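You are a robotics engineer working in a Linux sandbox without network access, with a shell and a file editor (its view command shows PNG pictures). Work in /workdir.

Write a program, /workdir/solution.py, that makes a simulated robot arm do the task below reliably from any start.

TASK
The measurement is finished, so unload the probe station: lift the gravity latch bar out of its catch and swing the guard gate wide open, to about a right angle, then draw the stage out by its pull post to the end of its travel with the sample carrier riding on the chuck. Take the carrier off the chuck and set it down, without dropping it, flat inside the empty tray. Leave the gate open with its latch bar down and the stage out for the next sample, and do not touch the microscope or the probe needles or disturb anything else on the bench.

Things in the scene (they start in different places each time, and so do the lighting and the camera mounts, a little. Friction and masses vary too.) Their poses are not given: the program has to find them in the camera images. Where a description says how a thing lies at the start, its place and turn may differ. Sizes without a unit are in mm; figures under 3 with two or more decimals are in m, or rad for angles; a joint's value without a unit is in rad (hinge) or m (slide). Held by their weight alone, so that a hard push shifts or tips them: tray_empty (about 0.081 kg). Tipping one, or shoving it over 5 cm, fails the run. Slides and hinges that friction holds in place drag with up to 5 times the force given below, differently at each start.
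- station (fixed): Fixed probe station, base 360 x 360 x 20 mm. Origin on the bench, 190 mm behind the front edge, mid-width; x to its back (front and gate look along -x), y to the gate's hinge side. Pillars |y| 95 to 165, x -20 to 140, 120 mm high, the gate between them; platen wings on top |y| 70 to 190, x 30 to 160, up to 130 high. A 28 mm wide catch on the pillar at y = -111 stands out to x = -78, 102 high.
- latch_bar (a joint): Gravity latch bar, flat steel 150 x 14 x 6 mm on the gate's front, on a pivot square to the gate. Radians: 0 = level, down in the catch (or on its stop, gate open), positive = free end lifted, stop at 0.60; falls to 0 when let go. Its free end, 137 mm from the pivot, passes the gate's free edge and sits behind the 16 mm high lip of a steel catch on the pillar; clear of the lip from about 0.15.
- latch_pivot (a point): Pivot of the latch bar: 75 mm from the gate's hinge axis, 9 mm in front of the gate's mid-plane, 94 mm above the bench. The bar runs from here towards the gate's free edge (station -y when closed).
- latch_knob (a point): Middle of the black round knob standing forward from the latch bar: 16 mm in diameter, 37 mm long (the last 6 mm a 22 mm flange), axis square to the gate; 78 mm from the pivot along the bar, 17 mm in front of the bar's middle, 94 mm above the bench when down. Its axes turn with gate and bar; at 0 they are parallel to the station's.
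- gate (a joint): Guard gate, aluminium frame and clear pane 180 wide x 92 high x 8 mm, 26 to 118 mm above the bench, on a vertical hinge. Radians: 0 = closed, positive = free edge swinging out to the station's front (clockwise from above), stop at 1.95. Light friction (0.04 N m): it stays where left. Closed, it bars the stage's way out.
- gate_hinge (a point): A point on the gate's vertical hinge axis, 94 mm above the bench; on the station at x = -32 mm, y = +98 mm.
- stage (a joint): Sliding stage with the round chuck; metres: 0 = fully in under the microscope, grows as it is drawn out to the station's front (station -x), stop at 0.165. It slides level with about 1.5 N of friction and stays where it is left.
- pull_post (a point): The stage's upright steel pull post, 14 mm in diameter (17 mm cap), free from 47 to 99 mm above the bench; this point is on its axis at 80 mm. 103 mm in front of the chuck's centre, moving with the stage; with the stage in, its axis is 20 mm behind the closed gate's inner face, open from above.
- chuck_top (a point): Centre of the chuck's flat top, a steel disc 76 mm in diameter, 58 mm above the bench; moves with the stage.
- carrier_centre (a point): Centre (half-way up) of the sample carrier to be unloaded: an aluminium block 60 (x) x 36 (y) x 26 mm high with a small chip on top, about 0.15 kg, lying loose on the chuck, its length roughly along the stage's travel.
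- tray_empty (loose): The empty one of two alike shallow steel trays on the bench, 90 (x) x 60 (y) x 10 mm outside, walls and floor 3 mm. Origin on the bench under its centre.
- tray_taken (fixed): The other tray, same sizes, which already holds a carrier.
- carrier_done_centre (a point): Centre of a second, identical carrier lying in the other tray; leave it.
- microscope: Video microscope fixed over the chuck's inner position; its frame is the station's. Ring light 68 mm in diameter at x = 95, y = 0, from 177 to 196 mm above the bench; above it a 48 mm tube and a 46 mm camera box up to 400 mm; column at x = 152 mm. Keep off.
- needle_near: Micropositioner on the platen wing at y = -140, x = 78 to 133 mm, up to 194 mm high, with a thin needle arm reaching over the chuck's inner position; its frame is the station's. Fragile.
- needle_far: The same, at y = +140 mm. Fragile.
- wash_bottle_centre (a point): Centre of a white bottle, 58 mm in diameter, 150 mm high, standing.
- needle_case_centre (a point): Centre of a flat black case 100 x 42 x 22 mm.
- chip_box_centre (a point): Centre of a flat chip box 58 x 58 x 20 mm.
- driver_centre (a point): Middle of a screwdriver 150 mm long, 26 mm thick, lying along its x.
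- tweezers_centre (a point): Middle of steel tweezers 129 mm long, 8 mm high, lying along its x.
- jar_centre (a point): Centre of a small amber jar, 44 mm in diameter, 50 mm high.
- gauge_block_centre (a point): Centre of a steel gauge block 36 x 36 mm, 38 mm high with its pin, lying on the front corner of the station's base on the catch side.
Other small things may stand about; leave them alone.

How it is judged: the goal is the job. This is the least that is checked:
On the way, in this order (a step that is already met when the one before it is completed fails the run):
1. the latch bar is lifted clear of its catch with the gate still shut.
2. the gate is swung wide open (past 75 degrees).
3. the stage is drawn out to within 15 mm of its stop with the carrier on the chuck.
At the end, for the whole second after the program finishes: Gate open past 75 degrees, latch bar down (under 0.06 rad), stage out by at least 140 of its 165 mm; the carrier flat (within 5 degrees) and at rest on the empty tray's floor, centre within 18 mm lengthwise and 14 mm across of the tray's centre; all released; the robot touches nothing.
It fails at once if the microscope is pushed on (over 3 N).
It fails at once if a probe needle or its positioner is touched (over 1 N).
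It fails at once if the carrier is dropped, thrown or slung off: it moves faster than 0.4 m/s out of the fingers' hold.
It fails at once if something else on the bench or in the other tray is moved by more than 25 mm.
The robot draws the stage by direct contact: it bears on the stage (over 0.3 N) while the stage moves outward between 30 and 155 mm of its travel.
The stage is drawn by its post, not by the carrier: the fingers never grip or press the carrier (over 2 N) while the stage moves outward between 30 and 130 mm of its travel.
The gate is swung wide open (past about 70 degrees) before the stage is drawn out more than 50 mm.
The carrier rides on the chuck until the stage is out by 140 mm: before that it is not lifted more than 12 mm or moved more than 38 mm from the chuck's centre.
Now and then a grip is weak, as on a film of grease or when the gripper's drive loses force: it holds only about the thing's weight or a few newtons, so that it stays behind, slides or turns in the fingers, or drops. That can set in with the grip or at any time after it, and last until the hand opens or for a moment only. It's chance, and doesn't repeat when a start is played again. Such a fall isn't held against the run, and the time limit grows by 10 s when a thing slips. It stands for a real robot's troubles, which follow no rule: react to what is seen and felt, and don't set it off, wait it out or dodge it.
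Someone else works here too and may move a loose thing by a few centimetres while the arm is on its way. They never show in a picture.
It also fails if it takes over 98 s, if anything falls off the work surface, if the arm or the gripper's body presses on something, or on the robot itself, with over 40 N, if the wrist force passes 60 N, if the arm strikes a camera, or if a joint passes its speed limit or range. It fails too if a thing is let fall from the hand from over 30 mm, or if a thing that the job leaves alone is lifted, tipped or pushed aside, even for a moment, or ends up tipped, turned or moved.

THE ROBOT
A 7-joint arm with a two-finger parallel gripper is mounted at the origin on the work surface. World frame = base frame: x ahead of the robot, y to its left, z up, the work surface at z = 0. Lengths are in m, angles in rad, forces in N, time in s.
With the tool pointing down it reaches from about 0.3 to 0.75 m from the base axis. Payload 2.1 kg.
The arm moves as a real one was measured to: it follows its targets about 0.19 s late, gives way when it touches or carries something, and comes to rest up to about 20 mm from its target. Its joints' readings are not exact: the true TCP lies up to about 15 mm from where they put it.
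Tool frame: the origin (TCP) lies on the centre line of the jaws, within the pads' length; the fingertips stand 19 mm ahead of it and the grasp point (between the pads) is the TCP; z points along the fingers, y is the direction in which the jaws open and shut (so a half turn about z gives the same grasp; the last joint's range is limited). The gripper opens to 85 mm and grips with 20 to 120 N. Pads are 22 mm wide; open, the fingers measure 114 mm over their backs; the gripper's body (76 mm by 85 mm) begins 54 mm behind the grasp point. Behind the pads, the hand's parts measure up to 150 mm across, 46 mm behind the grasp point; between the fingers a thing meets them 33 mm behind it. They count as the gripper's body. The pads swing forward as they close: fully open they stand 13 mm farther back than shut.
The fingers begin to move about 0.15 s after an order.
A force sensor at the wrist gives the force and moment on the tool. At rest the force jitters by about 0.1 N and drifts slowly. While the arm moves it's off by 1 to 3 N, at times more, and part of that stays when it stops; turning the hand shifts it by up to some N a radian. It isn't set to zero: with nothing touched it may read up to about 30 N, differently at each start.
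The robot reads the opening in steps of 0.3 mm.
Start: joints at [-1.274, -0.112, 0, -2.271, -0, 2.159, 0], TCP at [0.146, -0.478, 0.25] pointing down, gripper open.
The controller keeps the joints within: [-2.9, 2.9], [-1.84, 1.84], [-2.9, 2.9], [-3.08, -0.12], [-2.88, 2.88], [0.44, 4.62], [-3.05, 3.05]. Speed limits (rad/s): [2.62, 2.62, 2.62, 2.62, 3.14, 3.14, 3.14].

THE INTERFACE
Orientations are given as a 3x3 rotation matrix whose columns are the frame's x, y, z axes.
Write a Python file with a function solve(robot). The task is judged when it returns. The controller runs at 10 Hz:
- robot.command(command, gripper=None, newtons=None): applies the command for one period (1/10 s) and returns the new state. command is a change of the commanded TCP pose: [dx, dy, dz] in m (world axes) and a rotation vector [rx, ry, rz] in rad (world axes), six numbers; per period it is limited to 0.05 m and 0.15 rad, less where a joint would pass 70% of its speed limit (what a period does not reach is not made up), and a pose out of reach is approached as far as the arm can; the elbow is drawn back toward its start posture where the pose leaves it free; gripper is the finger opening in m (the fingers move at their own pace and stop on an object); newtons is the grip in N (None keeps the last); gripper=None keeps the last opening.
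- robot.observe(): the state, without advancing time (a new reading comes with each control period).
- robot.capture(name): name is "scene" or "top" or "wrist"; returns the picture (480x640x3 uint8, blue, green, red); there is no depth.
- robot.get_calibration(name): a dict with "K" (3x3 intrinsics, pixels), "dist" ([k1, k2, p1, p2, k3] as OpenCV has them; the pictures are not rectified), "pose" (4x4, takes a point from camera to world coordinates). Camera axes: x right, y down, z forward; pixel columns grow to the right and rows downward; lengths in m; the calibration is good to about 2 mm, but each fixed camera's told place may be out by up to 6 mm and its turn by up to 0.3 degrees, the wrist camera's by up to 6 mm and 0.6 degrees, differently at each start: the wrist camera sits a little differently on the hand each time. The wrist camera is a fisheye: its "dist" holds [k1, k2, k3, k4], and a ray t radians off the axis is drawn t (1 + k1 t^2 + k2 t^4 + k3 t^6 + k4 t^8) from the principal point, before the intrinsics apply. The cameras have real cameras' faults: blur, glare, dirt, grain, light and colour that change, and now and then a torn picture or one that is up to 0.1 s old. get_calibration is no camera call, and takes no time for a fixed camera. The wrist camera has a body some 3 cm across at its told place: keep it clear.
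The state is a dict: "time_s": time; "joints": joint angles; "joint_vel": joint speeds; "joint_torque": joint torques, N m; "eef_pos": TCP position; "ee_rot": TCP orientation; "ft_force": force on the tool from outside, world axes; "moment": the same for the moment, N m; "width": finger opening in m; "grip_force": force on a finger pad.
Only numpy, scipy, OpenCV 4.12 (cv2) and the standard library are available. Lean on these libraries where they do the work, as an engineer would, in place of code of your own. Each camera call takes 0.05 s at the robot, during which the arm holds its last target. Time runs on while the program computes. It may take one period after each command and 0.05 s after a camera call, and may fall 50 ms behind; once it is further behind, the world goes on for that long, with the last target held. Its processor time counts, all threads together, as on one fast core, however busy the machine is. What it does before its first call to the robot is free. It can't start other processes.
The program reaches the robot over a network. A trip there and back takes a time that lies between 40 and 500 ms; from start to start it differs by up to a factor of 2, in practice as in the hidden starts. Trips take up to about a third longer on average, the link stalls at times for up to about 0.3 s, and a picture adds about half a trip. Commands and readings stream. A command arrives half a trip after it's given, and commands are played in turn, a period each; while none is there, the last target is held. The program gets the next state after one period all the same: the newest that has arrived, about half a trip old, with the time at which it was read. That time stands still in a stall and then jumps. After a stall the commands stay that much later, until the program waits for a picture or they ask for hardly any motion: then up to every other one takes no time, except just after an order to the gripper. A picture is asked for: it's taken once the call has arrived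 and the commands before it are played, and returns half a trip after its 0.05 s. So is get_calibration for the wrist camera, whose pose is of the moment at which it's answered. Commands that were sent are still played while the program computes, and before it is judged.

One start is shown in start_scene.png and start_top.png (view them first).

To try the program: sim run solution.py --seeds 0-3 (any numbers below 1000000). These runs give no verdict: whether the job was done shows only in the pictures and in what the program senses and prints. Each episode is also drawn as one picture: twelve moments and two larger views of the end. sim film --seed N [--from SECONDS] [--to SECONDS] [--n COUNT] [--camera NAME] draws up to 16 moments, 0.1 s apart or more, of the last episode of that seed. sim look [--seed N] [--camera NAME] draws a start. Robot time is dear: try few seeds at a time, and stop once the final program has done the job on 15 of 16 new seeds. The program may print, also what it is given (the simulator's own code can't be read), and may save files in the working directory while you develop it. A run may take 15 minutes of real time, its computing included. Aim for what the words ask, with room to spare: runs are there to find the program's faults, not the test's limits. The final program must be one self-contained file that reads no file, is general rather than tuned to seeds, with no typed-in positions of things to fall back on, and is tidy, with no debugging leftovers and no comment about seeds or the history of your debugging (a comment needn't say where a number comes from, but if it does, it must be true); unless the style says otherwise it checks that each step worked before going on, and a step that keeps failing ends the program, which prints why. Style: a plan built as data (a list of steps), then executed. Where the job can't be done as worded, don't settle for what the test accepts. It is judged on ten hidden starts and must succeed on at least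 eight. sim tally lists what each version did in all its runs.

View /workdir/start_scene.png

View /workdir/start_top.png

```bash
cd /workdir; ls -la; sim --help; nproc; python3 -c "import cv2,scipy,numpy;print(cv2.__version__,scipy.__version__,numpy.__version__)"
```

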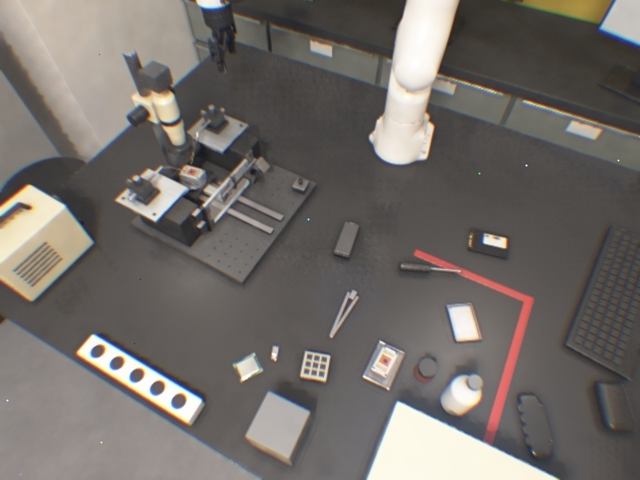

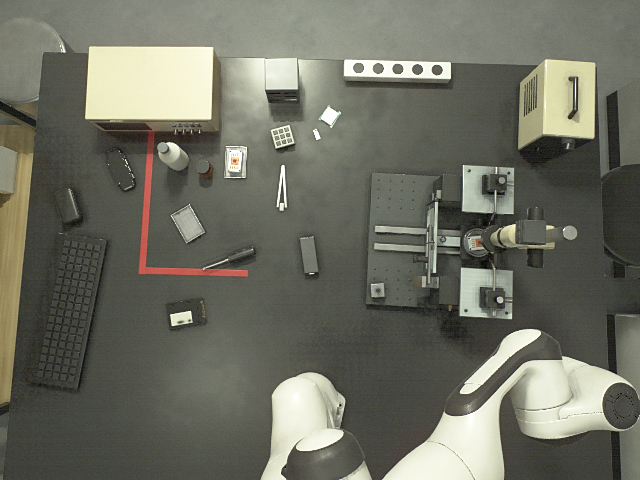

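```text
total 876
drwxr-xr-x  3 agent agent   4096 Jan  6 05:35 .
drwxr-xr-x 23 root  root    4096 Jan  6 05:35 ..
drwxr-xr-x  2 agent agent   4096 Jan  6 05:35 pics
-rw-r--r--  1 agent agent 378643 Jan  1  1970 start_scene.png
-rw-r--r--  1 agent agent 503566 Jan  1  1970 start_top.png
usage: sim [-h] {run,look,film,tally} ...

positional arguments:
  {run,look,film,tally}

options:
  -h, --help            show this help message and exit
4
4.12.0 1.16.1 2.3.5
```

```bash
cd /workdir; for c in run look film tally; do sim $c --help; done; ls pics; sim tally; for s in 1 2 3 4 5 6; do sim look --seed $s --camera top; done; sim look --seed 1 --camera wrist; sim look --seed 1
```

```text
usage: sim run [-h] [--seeds SEEDS] [--film] program

positional arguments:
  program

options:
  -h, --help     show this help message and exit
  --seeds SEEDS
  --film
usage: sim look [-h] [--seed SEED] [--camera CAMERA]

options:
  -h, --help       show this help message and exit
  --seed SEED
  --camera CAMERA
usage: sim film [-h] [--seed SEED] [--from START] [--to STOP] [--n N]
                [--camera CAMERA]

options:
  -h, --help       show this help message and exit
  --seed SEED
  --from START
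  --to STOP
  --n N
  --camera CAMERA
usage: sim tally [-h] [program]

positional arguments:
  program

options:
  -h, --help  show this help message and exit
no runs yet
picture: /workdir/pics/look_1.png
picture: /workdir/pics/look_2.png
picture: /workdir/pics/look_3.png
picture: /workdir/pics/look_4.png
picture: /workdir/pics/look_5.png
picture: /workdir/pics/look_6.png
picture: /workdir/pics/look_7.png
picture: /workdir/pics/look_8.png
```

```bash
cd /workdir; python3 -c "
import cv2,numpy as np
im=[cv2.imread(f'pics/look_{i}.png') for i in range(1,9)]
print([i.shape for i in im])
cv2.imwrite('m.png',np.vstack([np.hstack(im[i:i+2]) for i in (0,2,4)]))
cv2.imwrite('m2.png',np.hstack(im[6:8]))"
```

View /workdir/m.png

View /workdir/m2.png

```text
[(480, 640, 3), (480, 640, 3), (480, 640, 3), (480, 640, 3), (480, 640, 3), (480, 640, 3), (480, 640, 3), (480, 640, 3)]
```

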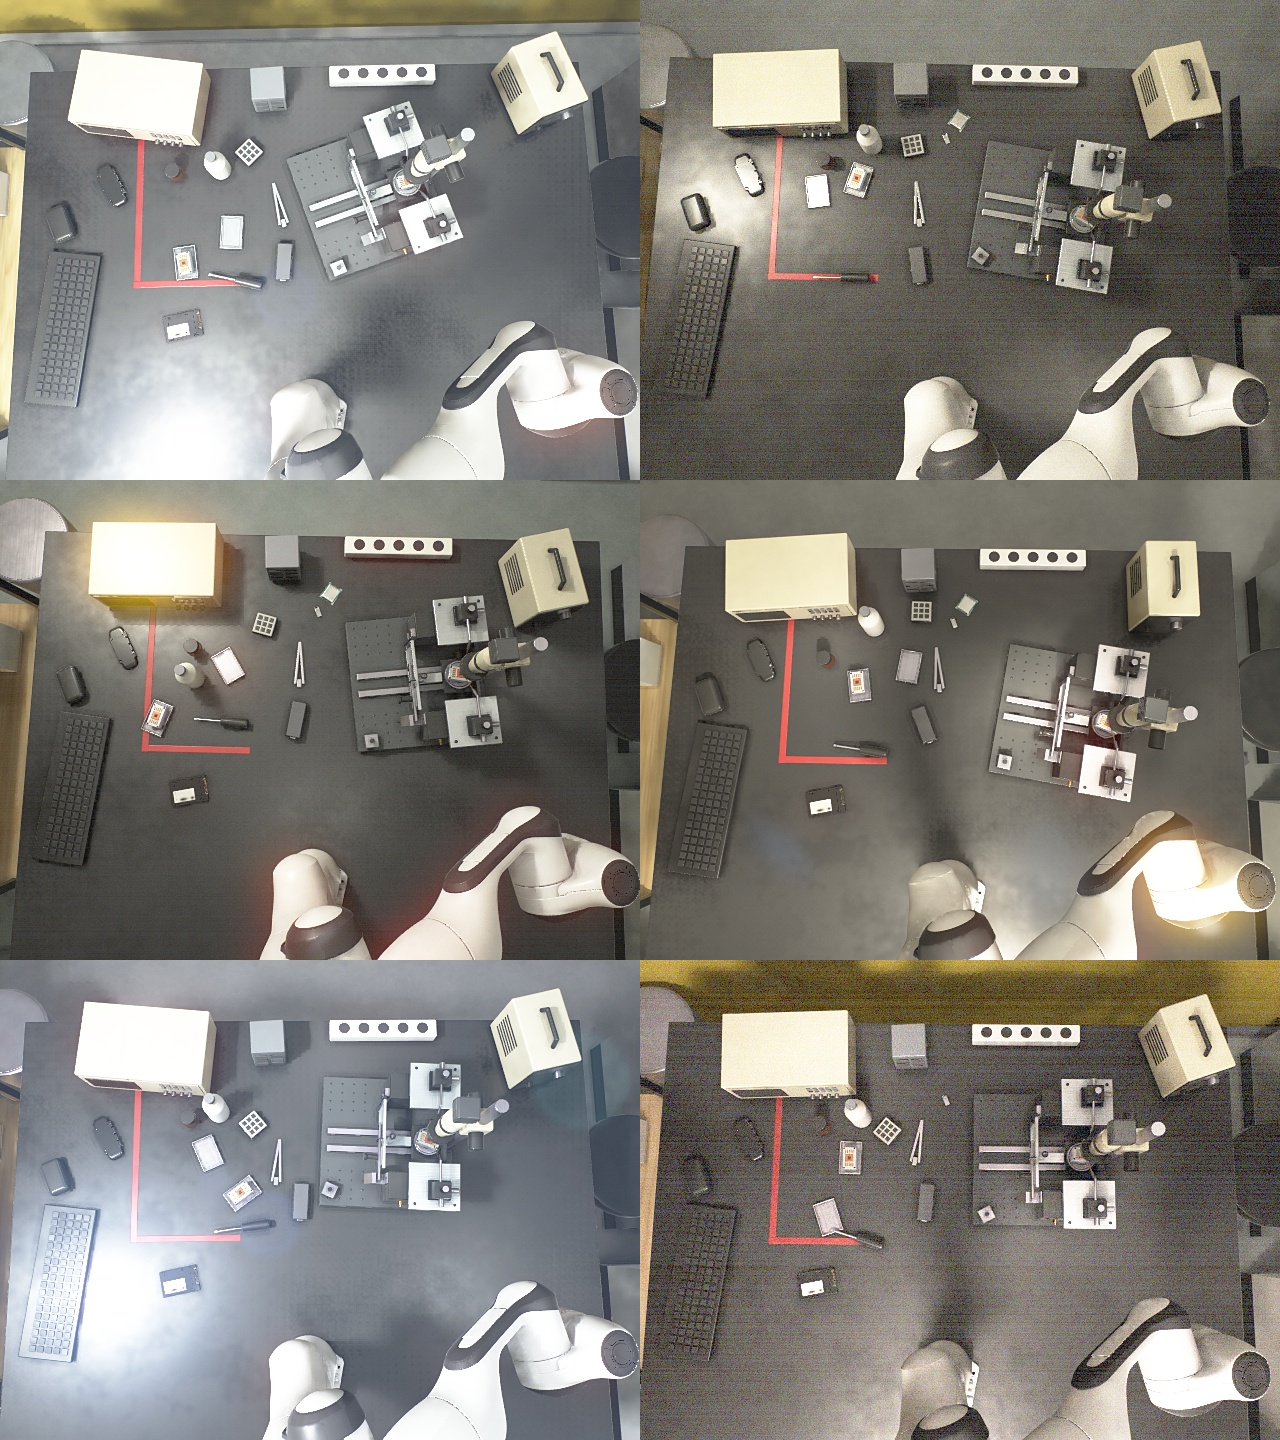

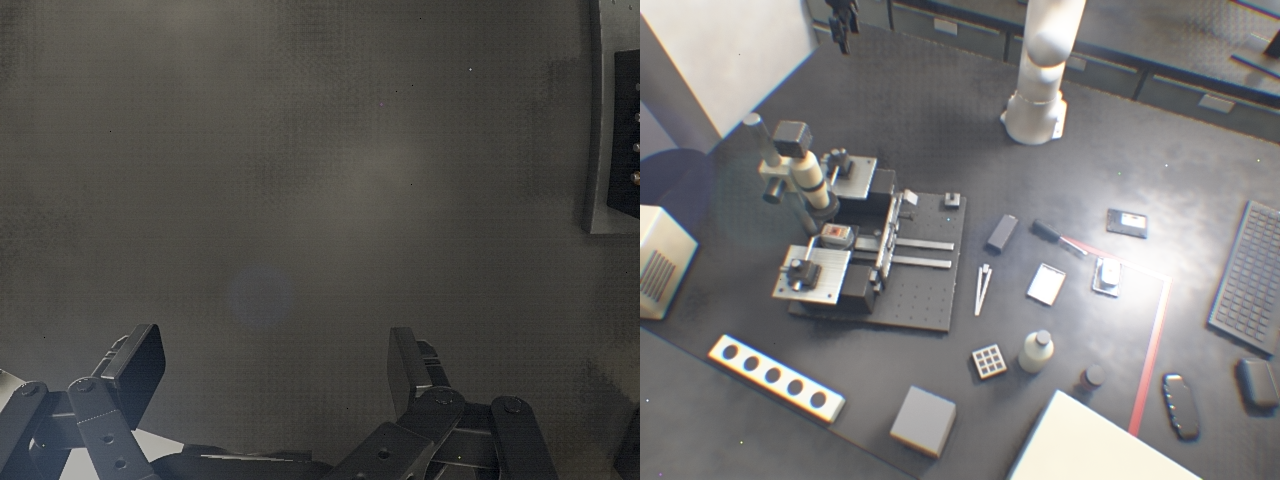

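```bash
cd /workdir; mkdir -p data dev; cat > dev/e0.py <<'E'
import numpy as np, pickle, os, time
def solve(robot):
    n=len([f for f in os.listdir('/workdir/data') if f.startswith('s0_')])
    d={'st':robot.observe()}
    for c in ('top','scene','wrist'):
        d[c]=robot.capture(c); d[c+'_cal']=robot.get_calibration(c)
        print(c,robot.observe()['time_s'])
    if n==0:
        np.set_printoptions(precision=4,suppress=True)
        print({k:v for k,v in d.items() if k.endswith('cal') or k=='st'})
    pickle.dump(d,open(f'/workdir/data/s0_{n}.pkl','wb'))
E
time sim run dev/e0.py --seeds 0-0; ls data pics
```

```text
seed 0: ran (1.86 s)
  peaks (forces smoothed over 0.04 s; joint_speed as a share of its limit): {'wrist_N': 0.05, 'joint_speed': 0.0}
  printed:
    top 0.125
    scene 0.2667
    wrist 0.525
    {'st': {'time_s': 0.0, 'joints': array([-1.274 , -0.1063,  0.    , -2.2705, -0.    ,  2.1593,  0.    ]), 'joint_vel': array([-0.0008,  0.0003, -0.0005,  0.0003,  0.0002,  0.0011,  0.0003]), 'joint_torque': array([ -0.0192, -27.6558,  -0.101 ,  23.1798,   0.6582,   2.4962,
            -0.0019]), 'eef_pos': array([ 0.1461, -0.4779,  0.2478]), 'ee_rot': array([[ 0.2925, -0.9563, -0.0014],
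           [-0.9563, -0.2925,  0.0047],
           [-0.0049,  0.    , -1.    ]]), 'ft_force': array([  4.0743,   7.7084, -12.9037]), 'moment': array([ 0.243 , -0.0114,  0.0682]), 'grip_force': 0.0, 'width': 0.085544}, 'top_cal': {'K': array([[489.59,   0.  , 316.41],
           [  0.  , 489.59, 217.19],
           [  0.  ,   0.  ,   1.  ]]), 'dist': array([0., 0., 0., 0., 0.]), 'pose': array([[-0.0073, -0.9921,  0.1251,  0.336 ],
           [-1.    ,  0.0071, -0.0025, -0.0277],
           [ 0.0016, -0.1251, -0.9921,  1.3297],
           [ 0.    ,  0.    ,  0.    ,  1.    ]])}, 'scene_cal': {'K': array([[433.78,   0.  , 318.95],
           [  0.  , 433.28, 238.38],
           [  0.  ,   0.  ,   1.  ]]), 'dist': array([-0.0547,  0.0615,  0.0004,  0.0008, -0.0205]), 'pose': array([[-0.4744,  0.753 , -0.456 ,  0.945 ],
           [ 0.8803,  0.4099, -0.2388,  0.2293],
           [ 0.0071, -0.5147, -0.8574,  0.9531],
           [ 0.    ,  0.    ,  0.    ,  1.    ]])}, 'wrist_cal': {'K': array([[419.3,   0. , 319.5],
           [  0. , 419. , 239.5],
           [  0. ,   0. ,   1. ]]), 'dist': array([-0.012,  0.   ,  0.   ,  0.   ]), 'pose': array([[ 0.9563,  0.2772,  0.0927,  0.1353],
           [ 0.2923, -0.9068, -0.3038, -0.3956],
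           [-0.0001,  0.3176, -0.9482,  0.3714],
           [ 0.    ,  0.    ,  0.    ,  1.    ]])}}
1 run
data:
s0_0.pkl

pics:
look_1.png
look_2.png
look_3.png
look_4.png
look_5.png
look_6.png
look_7.png
look_8.png

real	0m4.952s
user	0m0.029s
sys	0m0.007s
```

```bash
cd /workdir; cat > dev/v.py <<'E'
import cv2,numpy as np,pickle
d=pickle.load(open('data/s0_0.pkl','rb'))
a=cv2.resize(d['top'][130:340,340:600],None,fx=4,fy=4,interpolation=cv2.INTER_CUBIC)
b=cv2.resize(d['scene'][60:270,100:360],None,fx=4,fy=4,interpolation=cv2.INTER_CUBIC)
cv2.imwrite('m.png',np.hstack([a,b]))
K=d['top_cal']['K'];T=d['top_cal']['pose']
def bp(u,v,z):
    r=T[:3,:3]@np.linalg.solve(K,[u,v,1]);return T[:3,3]+r*(z-T[2,3])/r[2]
for p in [(463,166,.13),(514,167,.13),(462,212,.13),(461,267,.13),(460,317,.13),(372,174,.02),(366,303,.02)]: print(bp(*p))
E
python3 dev/v.py
```

View /workdir/m.png

```text
[ 0.61380674 -0.39865872  0.13      ]
[ 0.61036038 -0.52629142  0.13      ]
[ 0.49760948 -0.39097392  0.13      ]
[ 0.3622459  -0.38249928  0.13      ]
[ 0.24243689 -0.37477928  0.13      ]
[ 0.61873633 -0.18340415  0.02      ]
[ 0.27199491 -0.16009913  0.02      ]
```

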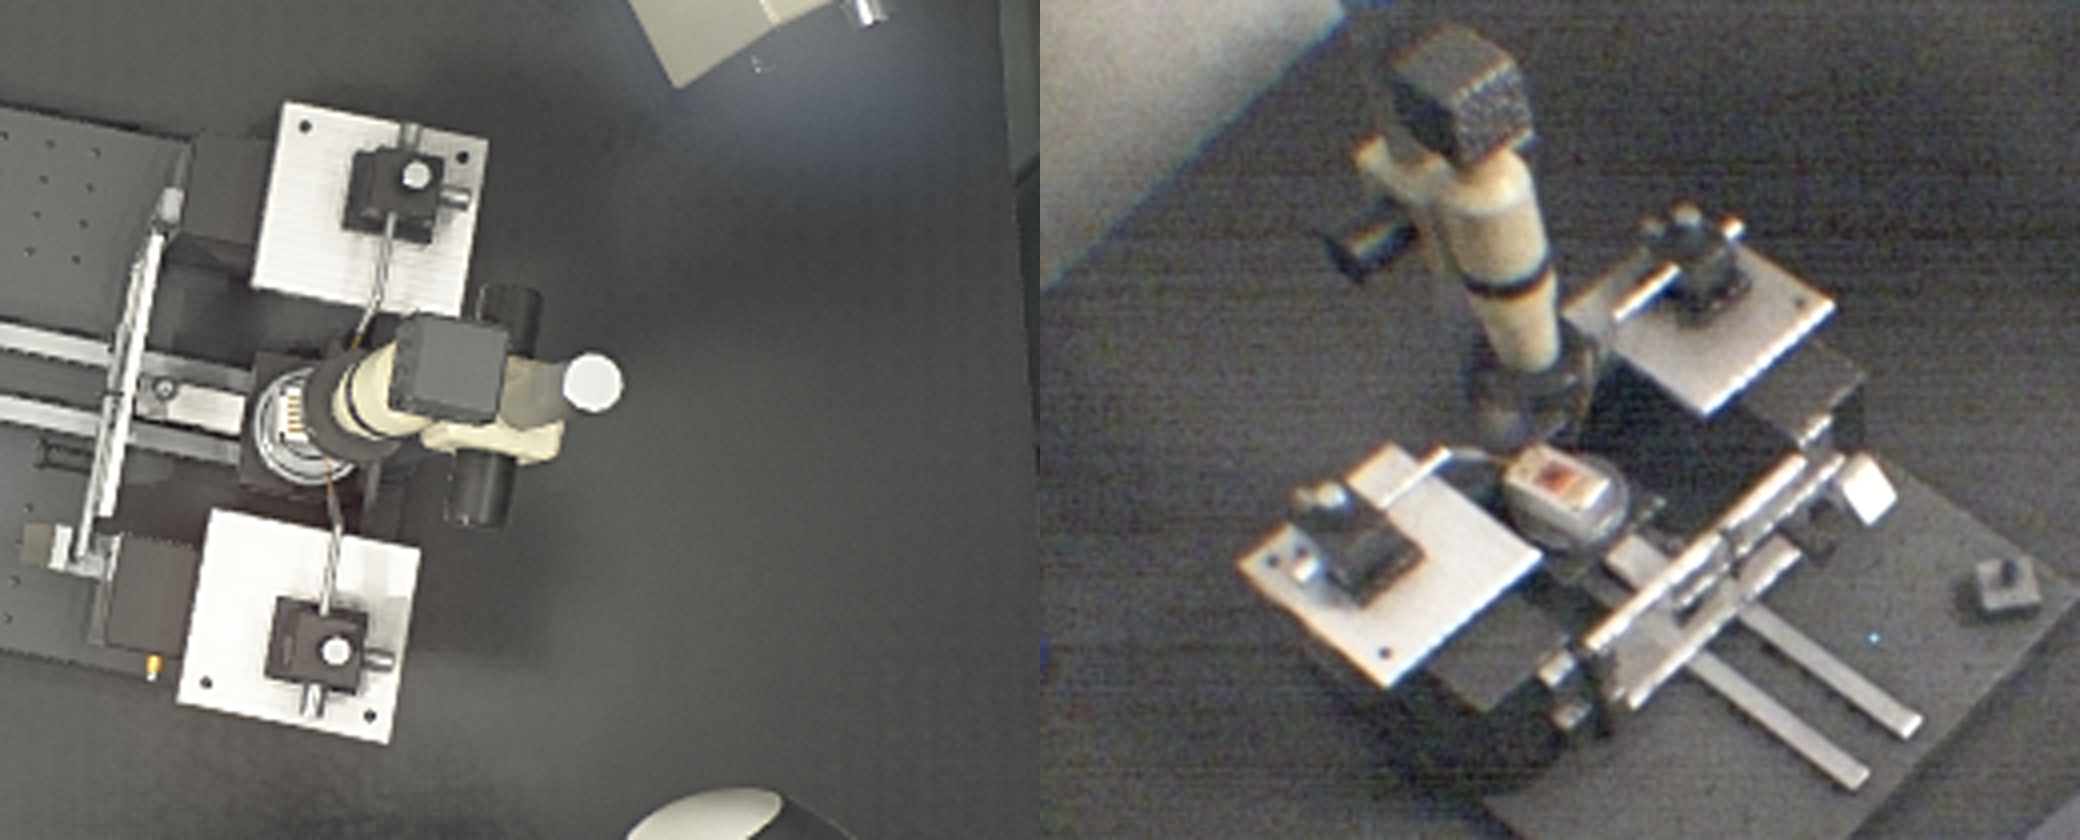

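```bash
cd /workdir; cat > dev/lib.py <<'E'
import numpy as np, cv2
from scipy.spatial.transform import Rotation as Rot
from scipy.ndimage import map_coordinates
cv2.setNumThreads(1)
MM=1e-3
def frame(p=(0,0,0),R=np.eye(3)):
    T=np.eye(4);T[:3,:3]=R;T[:3,3]=p;return T
def turn(axis,a): return Rot.from_euler(axis,a).as_matrix()
def apply(T,p): return np.asarray(p)@T[:3,:3].T+T[:3,3]
class View:
    def __init__(s,img,cal,pose=None):
        s.img=img;s.K=np.array(cal['K']);s.dist=np.array(cal['dist'],float);s.pose=np.array(cal['pose'] if pose is None else pose)
        s.grey=cv2.cvtColor(img,cv2.COLOR_BGR2GRAY).astype(np.float32)
    def project(s,P):
        c=(np.asarray(P)-s.pose[:3,3])@s.pose[:3,:3]
        if len(s.dist)==4:
            r=np.hypot(c[...,0],c[...,1])+1e-12;t=np.arctan2(r,c[...,2])
            xy=c[...,:2]*(t*np.polyval([*s.dist[::-1],1],t*t)/r)[...,None]
        else:
            k1,k2,p1,p2,k3=s.dist
            x,y=c[...,0]/c[...,2],c[...,1]/c[...,2];r2=np.minimum(x*x+y*y,1.5);g=1+r2*(k1+r2*(k2+r2*k3))
            xy=np.stack([x*g+2*p1*x*y+p2*(r2+2*x*x),y*g+p1*(r2+2*y*y)+2*p2*x*y],-1)
        return xy*[s.K[0,0],s.K[1,1]]+s.K[:2,2]
    def plan(s,T,xs,ys,z,img=None):
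        X,Y=np.meshgrid(xs,ys);uv=s.project(apply(T,np.stack([X,Y,np.full_like(X,z)],-1))).astype(np.float32)
        return cv2.remap(s.grey if img is None else img,uv,None,cv2.INTER_LINEAR,borderMode=cv2.BORDER_REPLICATE)
    def ray(s,uv):
        uv=np.array(uv,float).reshape(-1,1,2)
        n=(cv2.fisheye.undistortPoints(uv,s.K,s.dist) if len(s.dist)==4 else cv2.undistortPoints(uv,s.K,s.dist)).reshape(-1,2)
        return np.c_[n,np.ones(len(n))]@s.pose[:3,:3].T
def rect(x0,x1,y0,y1,z):
    c=np.array([(x0,y0,z),(x1,y0,z),(x1,y1,z),(x0,y1,z)])*MM
    return [(c[i],c[(i+1)%4]) for i in range(4)]
def search(view,edges,xr,yr,yaws,cell):
    xs,ys=np.arange(*xr,cell),np.arange(*yr,cell)
    half=int(max(np.hypot(*p[:2]) for e in edges for p in e)/cell)+2
    px,py=[np.r_[v[0]+cell*np.arange(-half,len(v)+half)] for v in (xs,ys)]
    planes={}
    for z in {e[0][2] for e in edges}:
        g=cv2.GaussianBlur(view.plan(np.eye(4),px,py,z),(0,0),1.0)
        G=np.dstack([cv2.Sobel(g,-1,1,0),cv2.Sobel(g,-1,0,1)])/8
        planes[z]=G/(np.linalg.norm(G,axis=2,keepdims=True)+5)
    out=[]
    for yaw in yaws:
        R=turn('z',yaw)[:2,:2];sc=0;n=0
        for z,G in planes.items():
            t=np.zeros((2*half+1,2*half+1,2),np.float32)
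            for a,b in edges:
                if a[2]==z:
                    d=R@(b-a)[:2];L=np.linalg.norm(d);k=int(L/cell)+1
                    q=np.rint((R@a[:2]+np.linspace(0,1,k)[:,None]*d)/cell).astype(int)+half
                    np.add.at(t,(q[:,1],q[:,0]),np.array([-d[1],d[0]])/L);n+=k
            sc=sc+cv2.matchTemplate(G,t,cv2.TM_CCORR)
        out.append(sc/n)
    out=np.array(out)
    return out,xs,ys
WINGS=rect(30,160,70,190,130)+rect(30,160,-190,-70,130)
def coarse_station(view):
    yaws=np.radians(np.arange(-180,180,4.))
    E=WINGS+rect(-180,-60,14,30,28)[::2]+rect(-180,-60,-30,-14,28)[::2]
    E=[(a-[.05,0,0],b-[.05,0,0]) for a,b in E]
    sc,xs,ys=search(view,E,(.2,.8),(-.65,.65),yaws,.007)
    k,j,i=np.unravel_index(sc.argmax(),sc.shape)
    return frame((xs[i],ys[j],0),turn('z',yaws[k]))@frame((-.05,0,0)),sc.max()
E
cat > dev/t1.py <<'E'
import sys;sys.path.insert(0,'dev')
from lib import *
import pickle,time
d=pickle.load(open('data/s0_0.pkl','rb'))
for im in [d['top'],cv2.imread('start_top.png')]+[cv2.imread(f'pics/look_{i}.png') for i in range(1,7)]:
    v=View(im,d['top_cal']);t=time.time();T,s=coarse_station(v);print(T[:2,3].round(3),np.degrees(np.arctan2(T[1,0],T[0,0])).round(),s,time.time()-t)
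E
python3 dev/t1.py
```

```text
[ 0.468 -0.202] -100.0 0.79741794 0.5193791389465332
[ 0.436 -0.355] -96.0 0.71953154 0.5048336982727051
[ 0.556 -0.182] -72.0 0.76765156 0.5006442070007324
[ 0.51  -0.272] -100.0 0.756595 0.4822719097137451
[ 0.552 -0.313] -84.0 0.72639924 0.4731636047363281
[ 0.44  -0.328] -100.0 0.784679 0.467029333114624
[ 0.601 -0.229] -92.0 0.73868823 0.48038601875305176
[ 0.545 -0.264] -92.0 0.77805537 0.5167064666748047
```

```bash
cd /workdir; cat > dev/arm0.py <<'E'
import pickle,os
DOWN=np.diag([1.,-1,-1])
class Arm:
    def __init__(s,r):
        s.r=r;s.st=r.observe();s.p=np.array(s.st['eef_pos']);s.R=np.array(s.st['ee_rot']);s.log=[];s.shots=[]
    def step(s,p=None,R=None,**k):
        p=s.p if p is None else p;R=s.R if R is None else R
        s.st=s.r.command(np.r_[p-s.p,Rot.from_matrix(R@s.R.T).as_rotvec()],**k);s.p=np.array(p);s.R=R
        s.log.append(dict(s.st,cp=s.p,cR=s.R))
    def move(s,T,v=.2,w=.7):
        p0,R0=s.p,s.R;rv=Rot.from_matrix(T[:3,:3]@R0.T).as_rotvec();d=T[:3,3]-p0
        n=int(15*max(np.linalg.norm(d)/v,np.linalg.norm(rv)/w))+3
        for i in range(1,n+1):
            u=i/n;u=u*u*(3-2*u);s.step(p0+u*d,Rot.from_rotvec(u*rv).as_matrix()@R0)
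    def wait(s,n,**k):
        for i in range(n): s.step(**k)
    def shot(s,name,cams=('wrist',)):
        d={'name':name}
        for c in cams: d[c]=s.r.capture(c);d[c+'_cal']=s.r.get_calibration(c)
        s.step();d['st']=s.st;s.shots.append(d)
        print(name,round(s.st['time_s'],1),((s.st['eef_pos']-s.p)*1e3).round(1),np.degrees(Rot.from_matrix(s.st['ee_rot']@s.R.T).as_rotvec()).round(2),np.round(s.st['ft_force'],1),np.round(s.st['joints'],2))
    def save(s,pre,**k):
        n=len([f for f in os.listdir('/workdir/data') if f.startswith(pre)])
        pickle.dump(dict(log=s.log,shots=s.shots,**k),open(f'/workdir/data/{pre}{n}.pkl','wb'))
E
cat > dev/e1b.py <<'E'
def solve(robot):
    a=Arm(robot);a.shot('start',('top','scene','wrist'))
    d=a.shots[0];S,sc=coarse_station(View(d['top'],d['top_cal']));print(S[:2,3],np.degrees(np.arctan2(S[1,0],S[0,0])),sc)
    def P(x,y,z,yaw=0,tilt=0): return S@frame((x,y,z),turn('z',np.radians(yaw))@turn('y',np.radians(-tilt))@DOWN)
    a.move(P(-.09,-.17,.28))
    for n,p in [('A',P(-.08,0,.26)),('B',P(-.07,-.055,.19)),('C',P(-.075,-.055,.15)),('C2',P(-.02,0,.19,0,10)),('D',P(-.12,0,.22)),('E',P(-.12,0,.22,-80)),('F',P(-.12,0,.22,60)),('G',P(-.15,.07,.10))]:
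        if n=='G': a.move(P(-.15,.07,.22))
        a.move(p);a.wait(8);a.shot(n,('wrist','scene') if n=='C2' else ('wrist',))
    a.wait(12,gripper=0.);a.shot('closed')
    f0=np.array(a.st['ft_force'])
    for i in range(50):
        a.step(a.p-[0,0,.002])
        if a.st['ft_force'][2]-f0[2]>10: break
    a.wait(6);a.shot('touch')
    a.move(P(-.15,.07,.25));a.wait(1,gripper=.085)
    a.move(frame((.52,.2,.24),turn('z',0)@DOWN));a.wait(8);a.shot('tray',('top','wrist','scene'))
    a.save('e1_',S=S)
E
cat dev/lib.py dev/arm0.py dev/e1b.py > dev/e1.py; sim run dev/e1.py --seeds 0-0
```

```text
seed 0: ran (46.5 s, 0.37 s of it while the program computed)
  peaks (forces smoothed over 0.04 s; joint_speed as a share of its limit): {'wrist_N': 15.43, 'joint_speed': 0.24}
  printed:
    start 0.6 [ 0. -0. -0.] [-0. -0.  0.] [  4.    7.6 -13. ] [-1.27 -0.11  0.   -2.27 -0.    2.16  0.  ]
    [ 0.46768241 -0.20175961] -100.0 0.79741794
    A 7.1 [-5.2  2.2 -2.4] [0.77 0.22 0.87] [  3.9   7.8 -13. ] [-0.45 -0.14  0.19 -2.28  0.05  2.13  1.45]
    B 9.2 [ 3.5  0.7 -3.9] [ 0.9   1.07 -0.4 ] [  4.2   7.7 -13. ] [-0.37 -0.16  0.09 -2.5   0.03  2.32  1.45]
    C 10.9 [-1.6  1.1 -0.4] [0.8  0.7  0.41] [  4.3   7.8 -12.9] [-0.33 -0.11  0.06 -2.56  0.03  2.44  1.45]
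    C2 13.1 [-0.7  5.  -3.3] [ 0.78 -0.84  1.05] [  4.3   8.  -13. ] [-0.34 -0.03  0.03 -2.37 -0.22  2.36  1.58]
    D 15.3 [ 2.8 -3.7 -8.1] [-0.97 -0.32  0.44] [  4.    7.4 -12.9] [-0.24 -0.07  0.07 -2.33 -0.01  2.27  1.58]
    E 19.7 [ 0.9 -3.  -8.5] [-0.46  0.06  1.39] [  4.4   6.9 -13.2] [-0.23 -0.07  0.06 -2.33 -0.01  2.26  2.95]
    F 26.5 [ 1.6 -0.1 -8.2] [-0.16 -0.04 -1.16] [  3.7   7.7 -12.7] [-0.15 -0.07 -0.02 -2.33 -0.01  2.26  0.55]
    G 31.4 [-1.6 -3.1 -2. ] [-0.09  0.94  1.09] [  4.2   7.8 -12.7] [-0.12  0.31 -0.   -2.15 -0.01  2.45  1.61]
    closed 32.9 [-1.6 -3.  -2. ] [-0.09  0.93  1.09] [  4.2   7.8 -12.5] [-0.12  0.31 -0.   -2.15 -0.01  2.45  1.61]
    touch 37.5 [-1.6 -2.8 19.9] [-0.09  0.74  1.06] [-0.6  8.4  1.9] [-0.12  0.42 -0.   -2.15 -0.01  2.56  1.61]
    tray 45.1 [-5.1 -1.2 -1. ] [-0.07  0.44 -1.22] [  3.3   7.4 -13.1] [ 0.26  0.06  0.11 -2.1  -0.01  2.15  0.39]
seed 0 drawn, picture: /workdir/pics/film_2_0.png
1 run
```

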